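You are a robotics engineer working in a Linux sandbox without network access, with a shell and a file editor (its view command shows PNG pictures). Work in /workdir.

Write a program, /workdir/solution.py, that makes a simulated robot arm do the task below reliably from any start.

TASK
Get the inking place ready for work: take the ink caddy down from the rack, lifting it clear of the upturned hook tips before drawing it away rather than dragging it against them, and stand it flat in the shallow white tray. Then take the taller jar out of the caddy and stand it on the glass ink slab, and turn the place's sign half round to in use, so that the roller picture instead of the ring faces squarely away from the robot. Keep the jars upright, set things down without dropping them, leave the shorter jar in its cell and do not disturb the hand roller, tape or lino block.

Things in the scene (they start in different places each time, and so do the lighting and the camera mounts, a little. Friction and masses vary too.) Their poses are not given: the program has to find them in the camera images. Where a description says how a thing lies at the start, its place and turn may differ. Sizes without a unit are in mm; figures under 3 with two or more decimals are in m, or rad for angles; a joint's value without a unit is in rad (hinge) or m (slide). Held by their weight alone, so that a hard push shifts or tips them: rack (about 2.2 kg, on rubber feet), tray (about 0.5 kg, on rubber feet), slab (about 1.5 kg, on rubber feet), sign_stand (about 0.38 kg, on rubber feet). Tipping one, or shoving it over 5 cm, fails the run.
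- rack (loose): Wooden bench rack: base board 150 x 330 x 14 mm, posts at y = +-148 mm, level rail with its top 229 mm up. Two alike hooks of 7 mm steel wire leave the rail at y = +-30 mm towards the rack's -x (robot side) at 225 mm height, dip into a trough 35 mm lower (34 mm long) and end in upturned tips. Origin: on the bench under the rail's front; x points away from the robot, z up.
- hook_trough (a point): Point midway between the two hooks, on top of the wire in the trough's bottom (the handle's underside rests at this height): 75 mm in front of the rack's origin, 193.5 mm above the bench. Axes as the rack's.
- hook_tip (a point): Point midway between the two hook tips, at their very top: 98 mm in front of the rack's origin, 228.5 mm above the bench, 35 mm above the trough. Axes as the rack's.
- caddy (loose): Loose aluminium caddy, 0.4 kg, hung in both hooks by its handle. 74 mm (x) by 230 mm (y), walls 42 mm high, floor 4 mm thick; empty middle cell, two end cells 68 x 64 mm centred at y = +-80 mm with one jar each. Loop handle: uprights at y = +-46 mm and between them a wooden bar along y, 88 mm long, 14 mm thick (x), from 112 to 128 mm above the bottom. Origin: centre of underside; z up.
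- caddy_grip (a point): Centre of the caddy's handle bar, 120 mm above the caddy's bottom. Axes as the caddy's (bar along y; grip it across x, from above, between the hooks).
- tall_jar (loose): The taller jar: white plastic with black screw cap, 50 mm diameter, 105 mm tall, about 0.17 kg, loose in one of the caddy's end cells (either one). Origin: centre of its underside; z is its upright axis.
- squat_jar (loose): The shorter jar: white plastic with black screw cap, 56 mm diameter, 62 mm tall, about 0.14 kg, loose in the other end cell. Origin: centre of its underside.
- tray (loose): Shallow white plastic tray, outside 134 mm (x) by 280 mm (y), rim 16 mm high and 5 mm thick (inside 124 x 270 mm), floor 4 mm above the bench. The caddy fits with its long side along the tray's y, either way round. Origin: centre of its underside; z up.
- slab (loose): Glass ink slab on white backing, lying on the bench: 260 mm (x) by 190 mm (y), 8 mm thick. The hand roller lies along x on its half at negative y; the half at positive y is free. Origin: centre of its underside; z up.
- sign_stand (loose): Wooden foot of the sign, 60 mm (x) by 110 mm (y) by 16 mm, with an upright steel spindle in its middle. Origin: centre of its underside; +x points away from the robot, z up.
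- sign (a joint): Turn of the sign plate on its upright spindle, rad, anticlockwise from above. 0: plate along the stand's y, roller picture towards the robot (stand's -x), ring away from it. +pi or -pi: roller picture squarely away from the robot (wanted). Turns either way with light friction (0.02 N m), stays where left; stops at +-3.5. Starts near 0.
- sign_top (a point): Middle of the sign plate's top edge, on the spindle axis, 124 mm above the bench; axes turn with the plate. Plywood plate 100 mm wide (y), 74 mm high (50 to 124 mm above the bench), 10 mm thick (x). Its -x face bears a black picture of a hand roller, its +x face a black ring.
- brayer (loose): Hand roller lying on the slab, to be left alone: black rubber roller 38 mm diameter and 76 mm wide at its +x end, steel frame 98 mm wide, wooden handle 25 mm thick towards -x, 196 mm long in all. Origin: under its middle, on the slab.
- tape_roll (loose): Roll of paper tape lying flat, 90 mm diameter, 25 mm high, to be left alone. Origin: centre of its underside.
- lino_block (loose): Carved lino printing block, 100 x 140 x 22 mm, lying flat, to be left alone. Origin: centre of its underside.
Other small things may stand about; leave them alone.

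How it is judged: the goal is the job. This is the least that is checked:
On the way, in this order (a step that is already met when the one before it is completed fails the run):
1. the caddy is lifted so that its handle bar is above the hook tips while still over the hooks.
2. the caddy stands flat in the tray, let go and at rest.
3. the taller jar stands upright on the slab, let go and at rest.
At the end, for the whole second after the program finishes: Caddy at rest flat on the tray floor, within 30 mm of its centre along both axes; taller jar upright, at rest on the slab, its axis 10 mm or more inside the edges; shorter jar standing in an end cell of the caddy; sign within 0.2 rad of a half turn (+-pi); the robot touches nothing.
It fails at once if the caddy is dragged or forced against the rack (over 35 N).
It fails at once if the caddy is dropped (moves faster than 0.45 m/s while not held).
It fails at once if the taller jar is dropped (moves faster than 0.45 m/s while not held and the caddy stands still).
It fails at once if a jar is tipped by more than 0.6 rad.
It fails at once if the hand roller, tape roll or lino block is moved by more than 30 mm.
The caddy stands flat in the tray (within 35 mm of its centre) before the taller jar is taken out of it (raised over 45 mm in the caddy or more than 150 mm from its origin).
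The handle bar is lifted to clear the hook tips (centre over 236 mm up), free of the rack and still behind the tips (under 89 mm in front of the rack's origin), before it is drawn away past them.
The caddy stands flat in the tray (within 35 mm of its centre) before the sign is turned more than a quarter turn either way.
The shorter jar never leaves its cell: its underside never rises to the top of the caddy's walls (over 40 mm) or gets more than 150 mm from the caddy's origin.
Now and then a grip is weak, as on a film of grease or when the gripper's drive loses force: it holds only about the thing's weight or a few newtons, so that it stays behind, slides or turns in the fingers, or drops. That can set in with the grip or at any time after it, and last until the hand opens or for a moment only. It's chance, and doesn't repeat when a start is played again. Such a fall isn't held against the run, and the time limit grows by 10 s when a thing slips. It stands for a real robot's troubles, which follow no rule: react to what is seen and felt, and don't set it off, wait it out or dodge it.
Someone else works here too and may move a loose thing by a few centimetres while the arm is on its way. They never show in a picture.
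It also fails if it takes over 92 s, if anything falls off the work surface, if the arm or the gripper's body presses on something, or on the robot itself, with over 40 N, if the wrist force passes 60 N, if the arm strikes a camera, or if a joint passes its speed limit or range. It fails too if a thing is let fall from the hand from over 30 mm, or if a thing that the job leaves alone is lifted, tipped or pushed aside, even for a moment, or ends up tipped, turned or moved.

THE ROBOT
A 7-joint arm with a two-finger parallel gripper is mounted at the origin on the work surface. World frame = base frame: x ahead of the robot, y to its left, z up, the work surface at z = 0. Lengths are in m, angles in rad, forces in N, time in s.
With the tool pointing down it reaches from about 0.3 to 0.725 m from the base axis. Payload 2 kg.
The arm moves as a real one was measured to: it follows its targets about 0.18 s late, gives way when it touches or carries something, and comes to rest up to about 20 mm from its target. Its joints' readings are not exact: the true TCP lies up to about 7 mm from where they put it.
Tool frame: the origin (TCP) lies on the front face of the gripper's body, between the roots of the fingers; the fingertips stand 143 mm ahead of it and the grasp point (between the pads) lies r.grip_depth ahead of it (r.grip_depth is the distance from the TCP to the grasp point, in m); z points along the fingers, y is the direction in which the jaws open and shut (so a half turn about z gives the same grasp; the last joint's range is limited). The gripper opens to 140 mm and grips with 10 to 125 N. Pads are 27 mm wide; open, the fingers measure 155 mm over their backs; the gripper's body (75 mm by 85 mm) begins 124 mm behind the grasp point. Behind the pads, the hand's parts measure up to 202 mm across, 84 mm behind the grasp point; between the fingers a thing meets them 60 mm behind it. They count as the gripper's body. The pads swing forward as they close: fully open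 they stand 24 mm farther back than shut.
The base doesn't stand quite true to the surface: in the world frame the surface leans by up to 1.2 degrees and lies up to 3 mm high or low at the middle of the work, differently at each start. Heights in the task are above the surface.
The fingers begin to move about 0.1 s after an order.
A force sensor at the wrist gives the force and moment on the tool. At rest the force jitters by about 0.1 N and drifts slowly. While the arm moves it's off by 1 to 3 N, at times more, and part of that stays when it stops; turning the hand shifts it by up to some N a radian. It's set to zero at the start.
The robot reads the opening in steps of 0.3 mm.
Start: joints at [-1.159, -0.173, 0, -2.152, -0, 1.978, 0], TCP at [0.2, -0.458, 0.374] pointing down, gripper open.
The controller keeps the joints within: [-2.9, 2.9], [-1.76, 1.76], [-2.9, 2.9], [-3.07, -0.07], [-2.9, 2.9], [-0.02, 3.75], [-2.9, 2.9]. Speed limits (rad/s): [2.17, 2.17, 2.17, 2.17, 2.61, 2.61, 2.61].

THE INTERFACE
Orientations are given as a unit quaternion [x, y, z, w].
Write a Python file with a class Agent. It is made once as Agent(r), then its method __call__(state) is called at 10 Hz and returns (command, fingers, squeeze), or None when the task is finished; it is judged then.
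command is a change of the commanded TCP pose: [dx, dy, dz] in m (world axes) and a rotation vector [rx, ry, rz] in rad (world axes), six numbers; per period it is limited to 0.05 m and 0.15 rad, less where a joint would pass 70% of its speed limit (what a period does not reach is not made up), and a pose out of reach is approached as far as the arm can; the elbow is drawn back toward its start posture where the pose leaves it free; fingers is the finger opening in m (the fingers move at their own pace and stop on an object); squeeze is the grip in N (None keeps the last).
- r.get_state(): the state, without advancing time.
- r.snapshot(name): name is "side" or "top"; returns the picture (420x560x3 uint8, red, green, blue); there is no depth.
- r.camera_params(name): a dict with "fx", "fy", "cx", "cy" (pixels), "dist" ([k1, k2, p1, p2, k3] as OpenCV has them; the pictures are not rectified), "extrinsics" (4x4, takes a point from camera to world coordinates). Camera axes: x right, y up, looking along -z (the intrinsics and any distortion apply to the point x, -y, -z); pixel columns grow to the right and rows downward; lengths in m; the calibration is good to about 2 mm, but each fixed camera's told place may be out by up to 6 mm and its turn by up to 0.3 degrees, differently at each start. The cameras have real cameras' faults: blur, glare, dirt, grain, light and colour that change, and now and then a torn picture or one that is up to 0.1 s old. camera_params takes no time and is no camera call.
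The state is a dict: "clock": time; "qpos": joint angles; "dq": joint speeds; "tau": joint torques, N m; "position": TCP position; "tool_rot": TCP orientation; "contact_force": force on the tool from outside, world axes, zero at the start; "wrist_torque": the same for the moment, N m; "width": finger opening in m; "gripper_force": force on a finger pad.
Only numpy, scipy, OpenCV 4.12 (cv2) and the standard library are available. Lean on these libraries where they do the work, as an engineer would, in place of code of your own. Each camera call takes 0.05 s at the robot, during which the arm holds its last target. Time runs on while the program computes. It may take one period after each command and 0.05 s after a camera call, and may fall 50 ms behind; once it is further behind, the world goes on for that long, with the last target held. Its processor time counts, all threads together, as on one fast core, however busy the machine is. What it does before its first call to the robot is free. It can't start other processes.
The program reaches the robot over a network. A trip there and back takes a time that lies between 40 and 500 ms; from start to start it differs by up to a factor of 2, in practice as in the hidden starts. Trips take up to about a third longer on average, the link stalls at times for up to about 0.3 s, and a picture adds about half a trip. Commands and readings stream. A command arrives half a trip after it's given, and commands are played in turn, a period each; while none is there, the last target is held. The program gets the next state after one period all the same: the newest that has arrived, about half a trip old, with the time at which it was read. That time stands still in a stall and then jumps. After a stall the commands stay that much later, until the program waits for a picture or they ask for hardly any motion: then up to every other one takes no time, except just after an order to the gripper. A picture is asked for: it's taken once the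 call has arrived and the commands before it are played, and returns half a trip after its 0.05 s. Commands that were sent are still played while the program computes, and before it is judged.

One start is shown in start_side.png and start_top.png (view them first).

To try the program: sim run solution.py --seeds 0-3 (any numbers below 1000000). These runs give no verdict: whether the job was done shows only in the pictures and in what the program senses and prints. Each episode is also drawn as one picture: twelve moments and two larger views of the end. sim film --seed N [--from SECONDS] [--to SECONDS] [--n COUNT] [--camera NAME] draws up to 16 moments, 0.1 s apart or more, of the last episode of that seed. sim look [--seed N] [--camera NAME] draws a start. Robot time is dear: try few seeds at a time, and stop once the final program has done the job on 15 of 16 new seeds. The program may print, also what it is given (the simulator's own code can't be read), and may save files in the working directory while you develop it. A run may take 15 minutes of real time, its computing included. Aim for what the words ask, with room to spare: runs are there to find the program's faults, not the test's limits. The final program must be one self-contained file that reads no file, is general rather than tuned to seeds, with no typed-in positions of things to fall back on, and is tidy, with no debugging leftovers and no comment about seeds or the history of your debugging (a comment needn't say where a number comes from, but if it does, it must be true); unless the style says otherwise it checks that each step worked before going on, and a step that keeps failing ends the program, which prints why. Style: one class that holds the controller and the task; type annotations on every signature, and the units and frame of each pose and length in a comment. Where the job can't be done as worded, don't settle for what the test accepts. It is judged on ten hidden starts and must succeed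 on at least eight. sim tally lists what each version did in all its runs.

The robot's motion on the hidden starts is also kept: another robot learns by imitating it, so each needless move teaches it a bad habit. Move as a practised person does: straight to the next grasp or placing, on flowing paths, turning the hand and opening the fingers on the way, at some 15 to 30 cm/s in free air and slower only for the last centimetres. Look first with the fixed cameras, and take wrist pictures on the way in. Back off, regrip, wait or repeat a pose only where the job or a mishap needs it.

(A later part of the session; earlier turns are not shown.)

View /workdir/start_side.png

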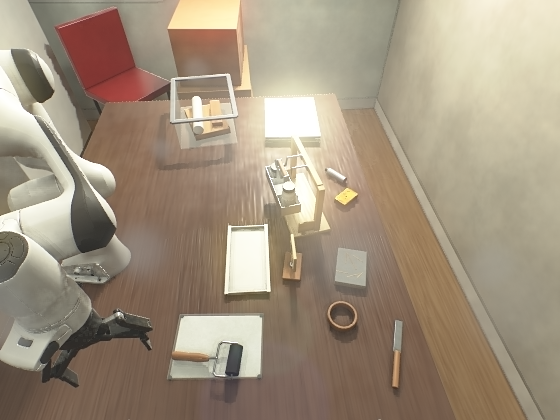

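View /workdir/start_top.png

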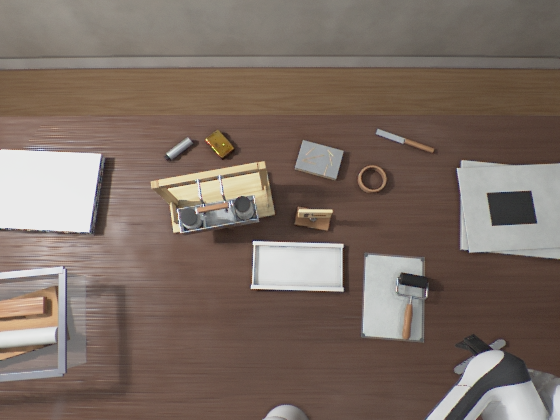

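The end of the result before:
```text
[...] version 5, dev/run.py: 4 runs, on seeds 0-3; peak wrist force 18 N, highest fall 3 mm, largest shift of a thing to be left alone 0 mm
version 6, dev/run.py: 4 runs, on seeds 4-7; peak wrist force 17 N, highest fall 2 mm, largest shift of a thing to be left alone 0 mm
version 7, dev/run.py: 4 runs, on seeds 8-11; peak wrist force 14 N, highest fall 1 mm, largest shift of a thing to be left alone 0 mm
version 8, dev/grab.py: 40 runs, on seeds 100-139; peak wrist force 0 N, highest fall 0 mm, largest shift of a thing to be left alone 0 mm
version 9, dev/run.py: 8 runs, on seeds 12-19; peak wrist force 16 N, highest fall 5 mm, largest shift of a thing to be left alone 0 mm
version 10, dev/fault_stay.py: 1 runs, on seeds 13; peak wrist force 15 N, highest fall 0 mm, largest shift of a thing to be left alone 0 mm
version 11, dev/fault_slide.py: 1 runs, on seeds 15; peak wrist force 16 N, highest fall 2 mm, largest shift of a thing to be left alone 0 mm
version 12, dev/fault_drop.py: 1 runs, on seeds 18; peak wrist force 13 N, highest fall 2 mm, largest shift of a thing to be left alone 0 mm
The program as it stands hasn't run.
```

```bash
cd /workdir && sed -n 520,880p solution.py
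```

```bash
cd /workdir && sed -n 880,1230p solution.py
```

```text
    def deviation(self) -> Array:
        """Twist from the hand to the path that it is following, less what it is about to make up."""
        hand, recent = self.hand(), np.array(self.recent)
        lean = np.cross(self.tool(self.state)[1][:, 2], -UP) - self.hand_error(hand)[3:]
        yaw = np.clip(hand[3], recent[:, 3].min(), recent[:, 3].max())
        miss, velocity = nearest_on(recent[:, :3], hand[:3]) - hand[:3], self.velocity()
        miss -= velocity * np.clip(miss @ velocity / (velocity @ velocity + 1e-9), 0, 0.4)
        return np.r_[miss, lean[:2], yaw - hand[3]]

    def allowance(self, motion: Array) -> Array:
        """Twist by which the command must lead the hand, for stiction and load, in this motion."""
        angles = self.state["qpos"]
        arm = jacobian(angles, self.tool(self.state)[0])
        inverse = np.linalg.pinv(arm)
        elbow = (np.eye(7) - inverse @ arm)[:, 2] * -ELBOW_RETURN * angles[2]
        step = inverse @ motion + elbow
        self.drag = (self.drag + step / 0.005).clip(-1, 1)
        return arm @ (STICTION * self.drag + SLOWNESS * step / PERIOD
                      + COMPLIANCE * (SAG + self.load) * arm[2])

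    def command(self) -> Array:
        """Change of the commanded TCP pose (world axes) that brings the hand to its target."""
        step = self.target - self.recent[-1]
        self.recent.append(self.target)
        trim = self.trim
        if self.trimming:
            speed = np.linalg.norm(self.recent[-1][:3] - self.recent[0][:3]) / (6 * PERIOD)
            limit = np.repeat([0.025, 0.06], 3)
            trim = (trim + TRIM_GAIN / (1 + (speed / 0.10) ** 2) * self.deviation()).clip(-limit, limit)
        motion = np.r_[step[:3], 0, 0, step[3]] + trim - self.trim
        lead = trim + self.allowance(motion) - self.hand_error(self.target)
        self.trim = trim
        rotation = (Rotation.from_matrix(self.bench[:3, :3]) * Rotation.from_rotvec(lead[3:])
                    * Rotation.from_euler("xz", [np.pi, self.target[3] - np.pi / 2]))
        point = self.target[:3] + lead[:3]
        tcp = self.bench[:3] @ np.r_[point, 1] - rotation.apply(self.r.grip_depth * UP)
        position, previous = self.sent
        shift, turn = tcp - position, (rotation * previous.inv()).as_rotvec()
        shift *= min(1.0, 0.035 / (np.linalg.norm(shift) + 1e-9))
        turn *= min(1.0, 0.145 / (np.linalg.norm(turn) + 1e-9))
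        self.sent = position + shift, Rotation.from_rotvec(turn) * previous
        return np.r_[shift, turn]

    def wait(self, seconds: float, until: Callable[[], bool]) -> Steps:
        """Hold the target; True as soon as `until` is met."""
        for _ in range(round(seconds / PERIOD)):
            if until():
                return True
            yield
        return until()

    def move(self, legs: Sequence[Leg], arrival: float = 0.06, opening: float | None = None,
             stop: Callable[[], bool] = lambda: False) -> Steps:
        """Follow legs, setting the fingers' `opening` on the way; False if `stop` cut it short."""
        self.views = []
        poses = trajectory(self.target, legs, arrival)
        for k, pose in enumerate(poses):
            if stop():
                return False
            if opening is not None and k >= 0.6 * (len(poses) - 1):
                self.opening = opening
            self.target = pose
            yield
        return True

    def halt(self) -> None:
        """Give up the part of the path that the arm has not reached yet."""
        self.target = self.hand()
        self.recent.extend([self.target] * 7)
        self.follow_load()

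    def safe_height(self, poses: Array) -> Array:
        """Least bench height of the grasp point over each pose that keeps hand and load clear."""
        half = self.opening / 2 if not self.held else 0.025
        # Half sizes along and across the jaws, and depth of the underside below the grasp point.
        shapes = [(half + 0.025, 0.030, TIP), (half + 0.050, 0.035, -0.050)]
        if "caddy" in self.held:
            shapes.append((0.055, 0.133, -self.held["caddy"][2]))
        elif self.held:
            shapes.append((0.048, 0.048, -self.held["tall"][2]))
        tops = top_points({name: pose for name, pose in self.scene.items() if name not in self.held})
        heights = []
        for pose in poses:
            x, y, _ = np.abs((tops - pose[:3]) @ spin(pose[3])).T
            heights.append(max(tops[(x < along) & (y < across), 2].max(initial=0.010) + depth
                               for along, across, depth in shapes))
        return np.array(heights) + GAP

    def route(self, start: Array, goal: Array) -> list[Leg]:
        """Legs that are straight from above and, from the side, a string drawn taut over things."""
        share = np.linspace(0, 1, 41)
        poses = start + share[:, None] * (goal - start)
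        need = self.safe_height(poses)
        leaving = np.searchsorted(share * np.linalg.norm((goal - start)[:2]), 0.02)
        need[:leaving] = need[min(leaving, len(share) - 1)]  # what is beside the start is left behind
        need[0], need[-1] = max(need[0], start[2]), max(need[-1], goal[2])
        knots = [0]
        while (k := knots[-1]) < len(share) - 1:
            slopes = (need[k + 1:] - need[k]) / (share[k + 1:] - share[k])
            knots.append(k + 1 + np.flatnonzero(slopes > slopes.max() - 1e-6)[-1])
        corners = [at_height(poses[k], need[k]) for k in knots]
        return [(corner, FAST, 0.03) for corner in corners
                if min(np.linalg.norm((corner - end)[:3]) for end in (start, goal)) > 0.008] + [(goal, FAST, 0)]

    def go(self, goal: Array, opening: float | None = None, first: Sequence[Leg] = ()) -> Steps:
        """Travel to a hover pose after some `first` legs; False if a mishap cut that short."""
        if not first and np.linalg.norm((goal - self.target) * [1, 1, 1, 0.1]) < 0.02:
            self.opening = opening or self.opening
            return not self.lost()

        def push() -> Array:
            return self.force() - self.unloaded + self.load * UP

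        def mishap() -> bool:
            return self.lost() or self.sunk() or np.linalg.norm(push()) > 12.0

        legs = [*first, *self.route(first[-1][0] if first else self.target, goal)]
        if (yield from self.move(legs, opening=opening, stop=mishap)):
            yield from self.wait(0.5, self.still)
            return not self.lost()
        self.halt()
        self.note("MISHAP", push(), self.state["width"] * 1000)
        if self.sunk():
            self.held["tall"][2] = 0.005 - TIP - JAR_HEIGHT
        elif not self.lost():
            yield from self.move([(self.target + np.r_[0.001 * push(), 0], CAREFUL, 0)])
            yield from self.wait(1.0, lambda: np.linalg.norm(push()) < 5.0)
        return False

    def legs_down(self, goal: Array, speed: float) -> list[Leg]:
        """Legs from a hover to a pose below it, making up any sideways offset first."""
        aside = np.linalg.norm((goal - self.target) * [1, 1, 0, 0.1]) > 0.006
        return [(at_height(goal, self.target[2]), FAST, 0.015)] * int(aside) + [(goal, speed, 0)]

    def grasp(self, goal: Array, size: float, squeeze: float, slack: float) -> Steps:
        """Go down to within `slack` of a pose and close on a thing `size` thick; True if held."""
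        hover, opening, self.unloaded = self.target, self.opening, self.force()

        def blocked() -> bool:
            return self.force()[2] - self.unloaded[2] > 5.0

        def there() -> bool:
            miss = self.hand() - goal
            return np.linalg.norm(miss[:2] + 0.15 * self.velocity()[:2]) < slack and abs(miss[2]) < 0.008

        yield from self.move(self.legs_down(goal, 0.13), arrival=0.04, stop=blocked)
        yield from self.wait(0.8, lambda: there() or blocked())
        self.note("down", (self.hand() - goal) * 1000, blocked())
        if blocked():
            self.halt()
        else:
            self.trimming, self.squeeze = False, squeeze
            for gap in (0.008, 0.001, -0.006):
                self.opening = size + gap
                yield
            self.opening = 0.0
            firm = yield from self.wait(0.8, lambda: self.state["gripper_force"] > 0.6 * squeeze)
            self.note("grip", (self.hand() - goal) * 1000, self.state["width"] * 1000, self.state["gripper_force"], self.force() - self.unloaded)
            if firm and abs(self.state["width"] - size + 0.002) < 0.005:
                return True
            yield from self.release(opening)
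        yield from self.move([(at_height(self.target, hover[2]), 0.15, 0)])
        yield from self.wait(0.5, self.still)
        return False

    def take(self, names: Sequence[str]) -> None:
        """Count these things as carried; the first is the one between the fingers."""
        self.held = {name: relative(self.hand(), self.scene[name]) for name in names}
        self.load, self.trimming = WEIGHTS[names[0]], True

    def follow_load(self) -> None:
        """Bring the poses of the carried things up to date."""
        for name, local in self.held.items():
            self.scene[name] = within(self.hand(), local[:3], local[3])

    def lost(self) -> bool:
        """Whether the fingers have shut through where the load was."""
        return bool(self.held) and self.state["width"] < (0.006 if "caddy" in self.held else 0.030)

    def sunk(self) -> bool:
        """Whether the jar has newly slid down until only its narrower cap is held."""
        by_body = list(self.held) == ["tall"] and self.held["tall"][2] > -JAR_HEIGHT
        return by_body and not self.lost() and self.state["width"] < JAR_SIZE - 0.007

    def release(self, opening: float) -> Steps:
        """Open the fingers where the hand is."""
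        width = self.state["width"]
        self.opening, self.load, self.held = opening, 0.0, {}
        yield from self.wait(1.0, lambda: self.state["width"] > min(width + 0.004, opening - 0.002))
        self.trimming = True

    def set_down(self, goal: Array) -> Steps:
        """Lower the load towards a hand pose until it is felt to stand; False if it never does."""
        rest = self.force()

        def support() -> float:
            return self.force()[2] - rest[2]

        def done() -> bool:
            self.trimming = self.trimming and support() < 2.0
            return support() > max(3.0, 0.55 * self.load) or self.lost()

        below = goal - [0, 0, 0.005, 0]
        if (yield from self.move(self.legs_down(below, CAREFUL), arrival=TOUCH, stop=done)):
            yield from self.move([(below - [0, 0, 0.03, 0], TOUCH, 0)], stop=done)
        felt = done() and not self.lost()
        self.note("set down", felt, (self.hand() - goal) * 1000)
        self.target = at_height(self.target, self.hand()[2])
        self.follow_load()
        return felt

    # ---------------------------------------------------------------------------- perception

    def projection(self, index: int) -> Array:
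        """3x4 matrix from bench points to pixels of an undistorted picture."""
        told = np.array(self.cameras[index]["extrinsics"], float)
        pose = twist_matrix(self.calibration[index], told[:3, 3]) @ told @ np.diag([1, -1, -1, 1])
        return pinhole(self.cameras[index]) @ (np.linalg.inv(pose) @ self.bench)[:3]

    def clear_of_arm(self, view: View) -> Array:
        """Mask that is 1 where the robot does not cover the picture."""
        joints = np.linalg.inv(self.bench) @ joint_frames(view["state"]["qpos"])
        point, rotation = self.tool(view["state"])
        axis, jaw = rotation[:, 2], rotation[:, 1]
        wrist, bulge = joints[4][:3, 3], joints[4][:3, 1] * 0.07
        limbs = [(joints[1][:3, 3], joints[3][:3, 3], 0.09), (joints[3][:3, 3], wrist, 0.06),
                 (joints[3][:3, 3], wrist + bulge, 0.06), (wrist, joints[6][:3, 3], 0.06),
                 (point - 0.37 * axis, point - 0.16 * axis, 0.055)]
        half = view["state"]["width"] / 2
        for side in (jaw, -jaw):
            limbs += [(point - 0.15 * axis + 0.04 * side, point - 0.06 * axis + (half + 0.015) * side, 0.025),
                      (point - 0.05 * axis + (half + 0.004) * side, point + 0.015 * axis + (half + 0.004) * side, 0.009)]
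        mask = np.zeros(view["image"].shape[:2], np.float32)
        mask[4:-4, 4:-4] = 1
        for start, end, radius in limbs:
            for centre in np.linspace(start, end, 8):
                depth = max(0.1, view["matrix"][2] @ np.r_[centre, 1])
                size = radius * self.cameras[view["camera"] - 1]["fx"] / depth
                cv2.circle(mask, np.round(project(view, centre)).astype(int).tolist(), round(size), 0, -1)
        return mask

    def look(self, cameras: Sequence[str] = ("side", "top")) -> list[View]:
        """Take pictures, each with its projection and the robot's state at the time."""
        views = []
        for name in cameras:
            index = CAMERAS.index(name)
            picture = cv2.remap(self.r.snapshot(name), *self.undistort[index], cv2.INTER_LINEAR)
            self.state = self.r.get_state()
            view = {"camera": index + 1, "matrix": self.projection(index), "state": self.state,
                    "image": cv2.GaussianBlur(picture.astype(np.float32), (0, 0), 0.6)}
            views.append({**view, "clear": self.clear_of_arm(view)})
        self.recent.extend([self.target] * 2 * len(views))
        self.follow_load()
        return views

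    def calibrate(self, views: Sequence[View], spans: Sequence[float]) -> None:
        """Adjust both cameras, the bench plane and the things together until all agree."""
        names = list(self.scene)
        spread = np.r_[([.001] * 3 + [.0008] * 3) * 2, 1e-6, 1e-6, .0007, .004, .004, 1e-6,
                       [.02, .02, .2] * len(names)]
        for span in spans:
            edges, blocks = [], []
            for view in views:
                index = view["camera"] - 1
                for k, name in enumerate(names):
                    pose = self.scene[name]
                    rows = visible(view, posed(OUTLINES[name], pose), self.scene)
                    if len(rows):
                        edges.append(measure(view, rows, span))
                        block = np.zeros((len(rows), len(spread)))
                        block[:, 6 * index:6 * index + 6] = -leverage(edges[-1], eye(view))
                        block[:, 12:18] = leverage(edges[-1], WORK_CENTRE[:3])
                        block[:, 18 + 3 * k:21 + 3 * k] = leverage(edges[-1], pose[:3])[:, [0, 1, 5]]
                        blocks.append(block)
            so_far = np.r_[self.calibration.ravel(), np.zeros(3 * len(names))]
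            step = adjust(np.vstack(blocks), edges, spread, so_far)
            self.calibration += step[:18].reshape(3, 6)
            self.bench = twist_matrix(self.calibration[2], WORK_CENTRE[:3])
            for view in views:
                view["matrix"] = self.projection(view["camera"] - 1)
            for name, (x, y, yaw) in zip(names, step[18:].reshape(-1, 3)):
                self.scene[name] = self.scene[name] + [x, y, 0, yaw]

    def survey(self) -> bool:
        """Find every thing anywhere on the bench; True if both cameras bear the result out."""
        self.calibration[:], self.bench, self.scene = 0, np.eye(4), {}
        views, scene = self.look(), self.scene
        for name in ("tray", "slab"):
            scene[name] = candidates(views, OUTLINES[name], WORK_CENTRE, WORK_REACH, 0.6, 1)[0]
        self.calibrate(views, (4, 2))
        loaded = np.vstack([OUTLINES["rack"], posed(BAR, np.r_[HANGING, 0])])
        rest = without(views, scene, ("tray", "slab"))
        scene["rack"] = locate(rest, "rack", loaded, WORK_CENTRE, scene, WORK_REACH, 0.6, 5)[0]
        whole = np.vstack([OUTLINES["stand"], OUTLINES["sign"]])
        scene["sign"] = scene["stand"] = locate(rest, "sign", whole, WORK_CENTRE, scene, WORK_REACH, 0.9, 5)[0]
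        scene["sign"] = self.fit_plate(views, 0.5)[0]
        scene["stand"] = locate(views, "stand", OUTLINES["stand"], scene["stand"], scene, (0.004, 0.004), 0.4, 1)[0]
        scene["caddy"] = locate(views, "caddy", OUTLINES["caddy"], within(scene["rack"], HANGING),
                                scene, (0.012, 0.012), 0.06, 1)[0]
        self.calibrate(views, (2, 1.2))
        scores = np.array([[agreement([view], posed(OUTLINES[name], pose), scene) for view in views]
                           for name, pose in scene.items()])
        seen = scores.mean(1).min() > SURE and scores.mean(0).min() > SURE
        return self.find_jars(views) and seen

    def fit_plate(self, views: Sequence[View], turn: float) -> tuple[Array, float]:
        """Pose and score of the sign's plate on its foot, within `turn` of its last known yaw."""
        guess = np.r_[self.scene["stand"][:3], self.scene["sign"][3]]
        return locate(views, "sign", OUTLINES["sign"], guess, self.scene, (0.004, 0.004), turn, 1)

    def find_jars(self, views: Sequence[View]) -> bool:
        """Tell by the heights of the caps which jar is in which cell; True if that is plain."""
        options = []
        for end in (1, -1):
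            cells = {name: within(self.scene["caddy"], (0, side * CELL_Y, FLOOR)) * [1, 1, 1, 0]
                     for name, side in (("tall", end), ("squat", -end))}
            fits = {name: locate(views, name, OUTLINES[name], cell, {**self.scene, **cells},
                                 (0.006, 0.006), 0, 1) for name, cell in cells.items()}
            score = sum(fit[1] - (np.linalg.norm(fit[0] - cells[name]) / 0.02) ** 2
                        for name, fit in fits.items())
            options.append((score, {name: fit[0] for name, fit in fits.items()}))
        worse, better = sorted(options, key=lambda option: option[0])
        self.scene.update(better[1])
        self.note("jars", round(better[0], 2), round(worse[0], 2), relative(self.scene["caddy"], self.scene["tall"]) * 1000, relative(self.scene["caddy"], self.scene["squat"]) * 1000)
        return better[0] - worse[0] > 0.2

    def fit_hand(self, views: Sequence[View], error: Array) -> tuple[Array, list[float]]:
        """Fit the hand's error twist to the wrist cap from the top and the pads from the side."""
        outlines = []
        for view in views:
            point, rotation = self.tool(view["state"])
            if view["camera"] == TOP:
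                wrist = np.linalg.inv(self.bench) @ joint_frames(view["state"]["qpos"])[5]
                rows = carried(WRIST_CAP, wrist[:3, :3], wrist[:3, 3])
            else:
                tcp = point - self.r.grip_depth * rotation[:, 2]
                rows = carried(finger_outline(view["state"]["width"]), rotation, tcp)
            outlines.append((view, rows, point))
        known = self.hand_error(self.target)
        for span in (3.5, 2.0, 1.2):
            edges, blocks = [], []
            for view, rows, point in outlines:
                shift = twist_matrix(error, point)
                edges.append(measure(view, carried(rows, shift[:3, :3], shift[:3, 3]), span))
                blocks.append(leverage(edges[-1], point))
            spread = np.array([.002, .002, .0005, .002, .004, 1e-6])
            error = error + adjust(np.vstack(blocks), edges, spread, error - known)
        return error, [e["score"].mean() for e in edges]

    def sight_hand(self, views: Sequence[View]) -> None:
        """Measure how far the hand really is from where the joints put it."""
        starts = [self.hand_error(self.target) + [dx, 0, 0, 0, 0, 0] for dx in (0, -0.007, 0.007)]
        error, scores = max((self.fit_hand(views, start) for start in starts), key=lambda fit: sum(fit[1]))
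        good = [view for view, score in zip(views, scores) if score > SURE]
        self.note("hand", swung(error, -bearing(self.target)) * 1000, [round(float(s), 2) for s in scores])
        if good:
            self.hand_bias = swung(self.fit_hand(good, error)[0], -bearing(self.target))

    def group(self, name: str, riders: Sequence[str], pose: Array) -> Scene:
        """The scene as it would be with a thing, and the riders on it, moved to a pose."""
        local = {key: relative(self.scene[name], self.scene[key]) for key in (name, *riders)}
```

```text
        local = {key: relative(self.scene[name], self.scene[key]) for key in (name, *riders)}
        return {**self.scene, **{key: within(pose, p[:3], p[3]) for key, p in local.items()}}

    def joint_outline(self, name: str, parts: Sequence[str]) -> Array:
        """The outlines of several things as one, in the frame of the named thing."""
        return np.vstack([posed(OUTLINES[part], relative(self.scene[name], self.scene[part]))
                          for part in parts])

    def track(self, views: Sequence[View], name: str, outline: Array, riders: Sequence[str] = (),
              reach: float = 0.07, turn: float = 0.36, heights: Sequence[float] = ()) -> bool:
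        """Follow a thing that may have been shifted, or have fallen to one of some bench `heights`."""
        before = self.scene[name]
        starts = [before] * (not heights)
        for z in heights or before[2:3]:
            starts += candidates(views, outline, at_height(before, z), (reach, reach), turn,
                                 4 if heights else 2)
        spread = (.005, .005, .004 if heights else 1e-6, .05 if turn else 1e-6)
        fits = []
        for start in starts:
            pose = refine(views, outline, start, self.group(name, riders, start), spread)
            scene = self.group(name, riders, pose)
            fits.append((agreement(views, posed(outline, pose), scene) + 0.08 * (start is before), scene))
        score, scene = max(fits, key=lambda fit: fit[0])
        self.note("track", name, [round(float(f[0]), 2) for f in fits], (scene[name] - before) * 1000)
        if score > SURE:
            self.scene = scene
        return score > SURE

    def inspect(self, see: Callable[[Sequence[View]], bool], what: str) -> Steps:
        """Run `see` on pictures from here; failing that, on new ones with the arm out of the way."""
        if not self.views:
            self.views = self.look()
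            if not self.held:
                self.sight_hand(self.views)
        if see(self.views) or see(self.look()):
            return
        yield from self.stand_aside()
        if not any(see(self.look()) for _ in range(2)):
            raise RuntimeError(f"{what} is not to be seen")

    def stand_aside(self) -> Steps:
        """Swing the arm round to where it hides nothing of the place it was at."""
        self.note("ASIDE")
        swing = 0.6
        yield from self.go(np.r_[spin(bearing(self.target) + swing) @ (0.38, 0, 0.30), self.target[3] + swing])

    def see_pick(self, views: Sequence[View]) -> bool:
        """Follow the caddy that is to be picked up, and the rack if it hangs there."""
        if not self.caddy_hangs():
            return self.see_caddy(views)
        outline = self.joint_outline("rack", ("rack", "caddy", *JARS))
        if not self.track(views, "rack", outline, ("caddy", *JARS)):
            return False
        outline = self.joint_outline("caddy", ("caddy", *JARS))
        return self.track(views, "caddy", outline, JARS, reach=0.012, turn=0.06)

    def see_caddy(self, views: Sequence[View], **search: Any) -> bool:
        """Follow the caddy by its bar and the caps in it, as its walls do not show in the tray."""
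        jars = [jar for jar in JARS if jar == "squat" or self.jar_in_caddy()]
        outline = np.vstack([BAR, *[self.joint_outline("caddy", jars)] * 2])
        return self.track(views, "caddy", outline, jars, **search)

    def see_tray(self, views: Sequence[View]) -> bool:
        """Follow the tray."""
        return self.track(views, "tray", OUTLINES["tray"])

    def see_slab(self, views: Sequence[View]) -> bool:
        """Follow the slab."""
        return self.track(views, "slab", OUTLINES["slab"])

    def see_jar(self, views: Sequence[View], **search: Any) -> bool:
        """Follow the tall jar by itself; seen steeply from the side, its cap is a plain disc."""
        self.scene["tall"] = self.scene["tall"] * [1, 1, 1, 0]
        views = without(views, self.scene, ("squat",))
        return any(self.track(views, "tall", outline, turn=0, **search)
                   for outline in (OUTLINES["tall"], arc(TALL_CAP, JAR_HEIGHT, DARK, BOTH)))

    def see_sign(self, views: Sequence[View]) -> bool:
        """Follow the sign's foot and plate together."""
        return self.track(views, "stand", self.joint_outline("stand", ("stand", "sign")), ("sign",))

    def see_turned_sign(self, views: Sequence[View]) -> bool:
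        """Measure the foot afresh, as it may have been dragged round, and check on the plate."""
        if not self.track(views, "stand", OUTLINES["stand"], reach=0.03, turn=1.2):
            return False
        plate, score = self.fit_plate(views, 0.6)
        self.note("plate seen", round(plate[3] - self.scene["sign"][3], 3), score)
        if score < SURE or abs(plate[3] - self.scene["sign"][3]) < 0.15:  # the jaws gauge it more finely
            plate = np.r_[self.scene["stand"][:3], self.scene["sign"][3]]
        self.scene["sign"] = plate
        return True

    def slide(self) -> float:
        """How much lower the carried caddy is seen than where the hand gripped it."""
        views, pose = self.look(["side"]), self.scene["caddy"]
        outline, fits = self.joint_outline("caddy", ("caddy", *JARS, *JARS)), []
        for drop in (0.0, 0.008, 0.016, 0.024):
            start = pose - [0, 0, drop, 0]
            fit = refine(views, outline, start, self.group("caddy", JARS, start), (.004, 1e-6, .004, .02))
            score = agreement(views, posed(outline, fit), self.group("caddy", JARS, fit))
            fits.append((score - 4 * abs(fit[2] - pose[2]), fit))
        score, fit = max(fits, key=lambda option: option[0])
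        self.note("lift seen", [round(float(f[0]), 2) for f in fits], (fit - pose) * 1000, relative(self.scene["rack"], fit) * 1000)
        return pose[2] - fit[2] if score > 0.25 else 0.0

    # ---------------------------------------------------------------------------------- task

    def jar_in_caddy(self) -> bool:
        """Whether the tall jar is in the caddy."""
        return bool(np.all(np.abs(relative(self.scene["caddy"], self.scene["tall"])[:3]) < (.03, .11, .03)))

    def caddy_hangs(self) -> bool:
        """Whether the caddy is up on the hooks."""
        return self.scene["caddy"][2] > 0.05

    def hover(self, name: str) -> Array:
        """Hand pose just clear above the caddy, the tall jar or the sign, ready to go down."""
        pose = self.scene[name].copy()
        top = pose[2] + {"caddy": CADDY_TOP, "tall": JAR_HEIGHT, "sign": SIGN_TOP}[name]
        if name == "caddy" and self.caddy_hangs():
            top = max(top, HOOK_TOP)
        if name == "tall" and self.jar_in_caddy():
            pose[3], top = self.scene["caddy"][3], self.scene["caddy"][2] + CADDY_TOP
        elif name == "tall":
            pose[3] = self.target[3]
        pose[3] = self.jaw_yaw(pose)
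        return at_height(pose, top + TIP + GAP)

    def jaw_yaw(self, pose: Array) -> float:
        """Of the hand yaws along a pose's x axis, the nearest that the wrist can reach."""
        yaws = self.target[3] + half_turn_rest(pose[3] - self.target[3]) + np.array([0, np.pi, -np.pi])
        return min(yaws, key=lambda yaw: abs(wrist_excess(pose, yaw)))

    def hand_for(self, name: str, pose: Array) -> Array:
        """Hand pose that puts a carried thing at a pose."""
        hand = relative(self.held[name], np.zeros(4))
        return within(pose, hand[:3], hand[3])

    def recover(self, name: str, before: Scene) -> Steps:
        """Find a load that has left the fingers: where it was `before` the lift, or fallen nearby."""
        thing = "caddy" if name == "caddy" else "tall jar"
        print(f"The {thing} slipped out of the fingers; looking for it.")
        self.halt()
        yield from self.release(NARROW if name == "caddy" else WIDE)
        fallen, self.scene = self.scene[name], {**self.scene, **before}
        if np.linalg.norm((fallen - before[name])[:2]) < 0.10:
            yield from self.go(self.hover(name))
            self.views = self.look()
            if self.see_pick(self.views) if name == "caddy" else self.see_jar(self.views, reach=0.02):
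                return
        riders = JARS if name == "caddy" else ()
        self.scene = self.group(name, riders, at_height(fallen, 0))
        yield from self.stand_aside()
        for _ in range(TRIES):
            if (self.see_caddy(self.look(), reach=0.2, turn=0.6, heights=(.008, HANGING[2], HANGING[2] + .035))
                    if name == "caddy" else self.see_jar(self.look(), reach=0.25, heights=(.005,))):
                return
        raise RuntimeError(f"the fallen {thing} is not standing anywhere in sight")

    def on_rack(self, x: float, y: float, lift: float) -> Array:
        """Hand pose that holds the caddy at x, y in the rack's frame, `lift` above where it hangs."""
        return self.hand_for("caddy", within(self.scene["rack"], (x, y, HANGING[2] + lift)))

    def unhook(self) -> Steps:
        """Lift the caddy clear of the hook tips; gives the legs that draw it away, or none."""
        x, y = relative(self.scene["rack"], self.scene["caddy"])[:2]
        x = HANGING[0] - 0.002 if x < -0.06 else x  # mid-trough, unless it fell on the hooks' shanks
        drawn = self.on_rack(DRAWN_X, y, UNHOOK_LIFT)
        needed = self.safe_height(drawn[None])[0]
        lift = UNHOOK_LIFT + (0.005 if needed > drawn[2] else 0.0)  # the sign may stand in the way
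        yield from self.move([(self.on_rack(x, y, lift), CAREFUL, 0)], arrival=0.03, stop=self.lost)
        yield from self.wait(0.5, self.still)
        if self.lost():
            return []
        if self.slide() > 0.009:
            print("The caddy slid in the fingers; hanging it back for a better grip.")
            yield from self.set_down(self.on_rack(x, y, 0))
            return []
        drawn[2] = max(drawn[2], needed)
        legs = [(self.on_rack(FREE_X, y, lift), 0.14, 0.005), (drawn, FAST, 0.025)]
        tray = relative(self.scene["rack"], self.scene["tray"])
        if tray[0] > DRAWN_X:  # the tray is beside the rack: pass the hooks before turning in
            beside = self.on_rack(DRAWN_X, np.clip(tray[1], -0.16, 0.16), lift)
            legs += [(pose, speed, 0.04) for pose, speed, _ in self.route(drawn, beside)]
        return legs

    def tray_goal(self, height: float) -> Array:
        """Hand pose that holds the caddy squarely over the tray's middle at a bench height."""
        pose = at_height(self.scene["tray"], height)
        pose[3] = self.scene["caddy"][3] + half_turn_rest(pose[3] - self.scene["caddy"][3])
        return self.hand_for("caddy", pose)

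    def caddy_in_tray(self) -> bool:
        """Whether all four corners of the caddy are inside the tray's rim."""
        x, y, _, yaw = relative(self.scene["tray"], self.scene["caddy"])
        extent = np.abs(spin(yaw)[:2, :2]) @ (0.037, 0.115) + np.abs((x, y))
        return bool(np.all(extent < (0.061, 0.134))) and not self.caddy_hangs()

    def pick_caddy(self) -> Steps:
        """Grip the caddy's bar; True if it is held."""
        yield from self.go(self.hover("caddy"), NARROW)
        yield from self.inspect(self.see_pick, "the caddy")
        if not (yield from self.go(self.hover("caddy"))):
            return False
        goal = at_height(self.hover("caddy"), self.scene["caddy"][2] + CADDY_GRIP)
        if self.caddy_hangs():  # midway between the hooks, wherever along its bar the caddy hangs
            goal[:3] -= spin(self.scene["rack"][3])[:, 1] * relative(self.scene["rack"], goal)[1]
        if not (yield from self.grasp(goal, BAR_SIZE, 70.0, 0.004)):
            return False
        _, y, z, yaw = relative(self.hand(), self.scene["caddy"])  # the jaws centre and square it
        self.scene = self.group("caddy", JARS, within(self.hand(), (0, y, z), yaw - half_turn_rest(yaw)))
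        self.take(("caddy", *JARS))
        return True

    def carry_caddy(self) -> Steps:
        """Bring the gripped caddy to stand in the tray; False if it is lost or hung back."""
        for _ in range(TRIES):
            x, y = relative(self.scene["rack"], self.scene["caddy"])[:2]
            if self.caddy_hangs() and x > FREE_X + 0.005 and abs(y) < 0.04:
                first = yield from self.unhook()
            else:
                first = [(self.target + [0, 0, 0.02, 0], 0.15, 0.001)]
            if not first:
                return False
            if (yield from self.go(self.tray_goal(TRAY_HOVER), first=first)):
                yield from self.inspect(self.see_tray, "the tray")
                yield from self.go(self.tray_goal(TRAY_HOVER))
                if (yield from self.set_down(self.tray_goal(FLOOR))):
                    if self.scene["caddy"][2] < FLOOR + 0.008:
                        return True
                    if self.see_tray(self.look()) and self.caddy_in_tray():  # it hung low, not on the rim
                        return True
                self.trimming = True
            if self.lost():
                return False
        raise RuntimeError("the caddy cannot be brought to stand in the tray")

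    def place_caddy(self) -> Steps:
        """Take the caddy down and stand it in the tray; True once it is seen there."""
        if not (yield from self.pick_caddy()):
            return False
        before = {name: self.scene[name] for name in self.held}
        if not (yield from self.carry_caddy()):
            if self.lost():
                yield from self.recover("caddy", before)
            else:
                yield from self.release(NARROW)
                self.scene.update(before)
            return False
        self.scene = self.group("caddy", JARS, at_height(self.scene["caddy"], FLOOR))
        yield from self.release(NARROW)
        yield from self.go(self.hover("tall"), WIDE)
        yield from self.inspect(lambda views: self.see_tray(views) and self.see_caddy(views), "the caddy")
        self.note("caddy in tray", relative(self.scene["tray"], self.scene["caddy"]) * 1000)
        return self.caddy_in_tray()

    def slab_goal(self, height: float) -> Array:
        """Hand pose that holds the jar at a height over its spot on the slab."""
        spot = within(self.scene["slab"], JAR_SPOT + height * UP)
        return self.hand_for("tall", np.r_[spot[:3], self.scene["tall"][3]])

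    def pick_jar(self) -> Steps:
        """Grip the tall jar; True if it is held."""
        yield from self.go(self.hover("tall"), WIDE)
        if not self.views:
            yield from self.inspect(self.see_caddy if self.jar_in_caddy() else self.see_jar, "the tall jar")
        if not (yield from self.go(self.hover("tall"))):
            return False
        goal = at_height(self.hover("tall"), self.scene["tall"][2] + JAR_GRIP)
        if not (yield from self.grasp(goal, JAR_SIZE, 40.0, 0.005)):
            return False
        self.take(("tall",))
        self.held["tall"][0] = 0  # the jaws have centred it
        return True

    def carry_jar(self) -> Steps:
        """Bring the gripped jar to stand on the slab; False if it is lost."""
        for _ in range(TRIES):
            first = [(self.target + [0, 0, 0.03, 0], 0.2, 0.001)]
            if (yield from self.go(self.slab_goal(SLAB_HOVER), first=first)):
                yield from self.inspect(self.see_slab, "the slab")
                yield from self.go(self.slab_goal(SLAB_HOVER))
                if (yield from self.set_down(self.slab_goal(0))):
                    return True
            if self.lost():
                return False
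        raise RuntimeError("the tall jar cannot be brought to stand on the slab")

    def place_jar(self) -> Steps:
        """Take the tall jar and stand it on the slab; True once it is seen there."""
        if not (yield from self.pick_jar()):
            return False
        before = {"tall": self.scene["tall"]}
        if not (yield from self.carry_jar()):
            yield from self.recover("tall", before)
            return False
        self.scene["tall"] = at_height(self.scene["tall"], JAR_SPOT[2])
        yield from self.release(WIDE)
        yield from self.go(self.hover("sign"), NARROW)
        yield from self.inspect(lambda views: self.see_slab(views) and self.see_jar(views), "the tall jar")
        self.note("jar on slab", relative(self.scene["slab"], self.scene["tall"]) * 1000)
        return bool(np.all(np.abs(relative(self.scene["slab"], self.scene["tall"])[:2]) < (0.105, 0.070)))

    def sign_angle(self) -> float:
        """Turn of the plate on its foot, anticlockwise."""
        return self.scene["sign"][3] - self.scene["stand"][3]

    def turn_sign(self) -> Steps:
        """Turn the plate to a half turn on its foot; True once it is seen so."""
        yield from self.go(self.hover("sign"), NARROW)
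        yield from self.inspect(self.see_sign, "the sign")
        hover, angle = self.hover("sign"), self.sign_angle()
        ends = [np.copysign(np.pi, angle)] if abs(angle) > 0.6 else [np.pi, -np.pi]
        ways = [(hover[3] + flip, end - angle) for flip in (0, np.pi, -np.pi) for end in ends]
        hover[3], turn = min(ways, key=lambda way: 2 * abs(wrist_excess(hover, way[0]))
                             + abs(wrist_excess(hover, sum(way))))
        turn -= wrist_excess(hover, hover[3] + turn)
        if not (yield from self.go(hover)):
            return False
        if not (yield from self.grasp(at_height(hover, SIGN_GRIP), PLATE_SIZE, 25.0, 0.0025)):
            return False
        self.load, goal = -SIGN_PRESS, self.target + [0, 0, 0, turn]
        yield
        yield from self.move([(goal, FAST, 0)])
        yield from self.wait(0.8, lambda: abs(self.hand()[3] - goal[3]) < 0.06)
        play = np.copysign(max(0.0, self.state["width"] - PLATE_SIZE) / PAD_WIDTH, turn)
        yield from self.release(NARROW)
        self.scene["sign"] = self.scene["sign"] + [0, 0, 0, self.hand()[3] - hover[3] - play]
        yield from self.go(at_height(self.target, hover[2] + 0.01))
        yield from self.inspect(self.see_turned_sign, "the sign")
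        self.note("sign", round(self.sign_angle(), 3))
        return abs(abs(self.sign_angle()) - np.pi) < 0.1

    def run(self) -> Steps:
        """The whole job, each step tried again until it is seen to have worked."""
        if not any(self.survey() for _ in range(3 * TRIES)):
            raise RuntimeError("the things could not be made out in the pictures")
        self.note("survey", self.scene, self.calibration * 1000)
        self.halt()
        self.sent = np.array(self.state["position"]), Rotation.from_quat(self.state["tool_rot"])
        for step, aim in ((self.place_caddy, "stand the caddy in the tray"),
                          (self.place_jar, "stand the tall jar on the slab"),
                          (self.turn_sign, "turn the sign half round")):
            for _ in range(TRIES):
                if (yield from step()):
                    break
                self.note("RETRY")
            else:
                raise RuntimeError(f"could not {aim} in {TRIES} tries")
```

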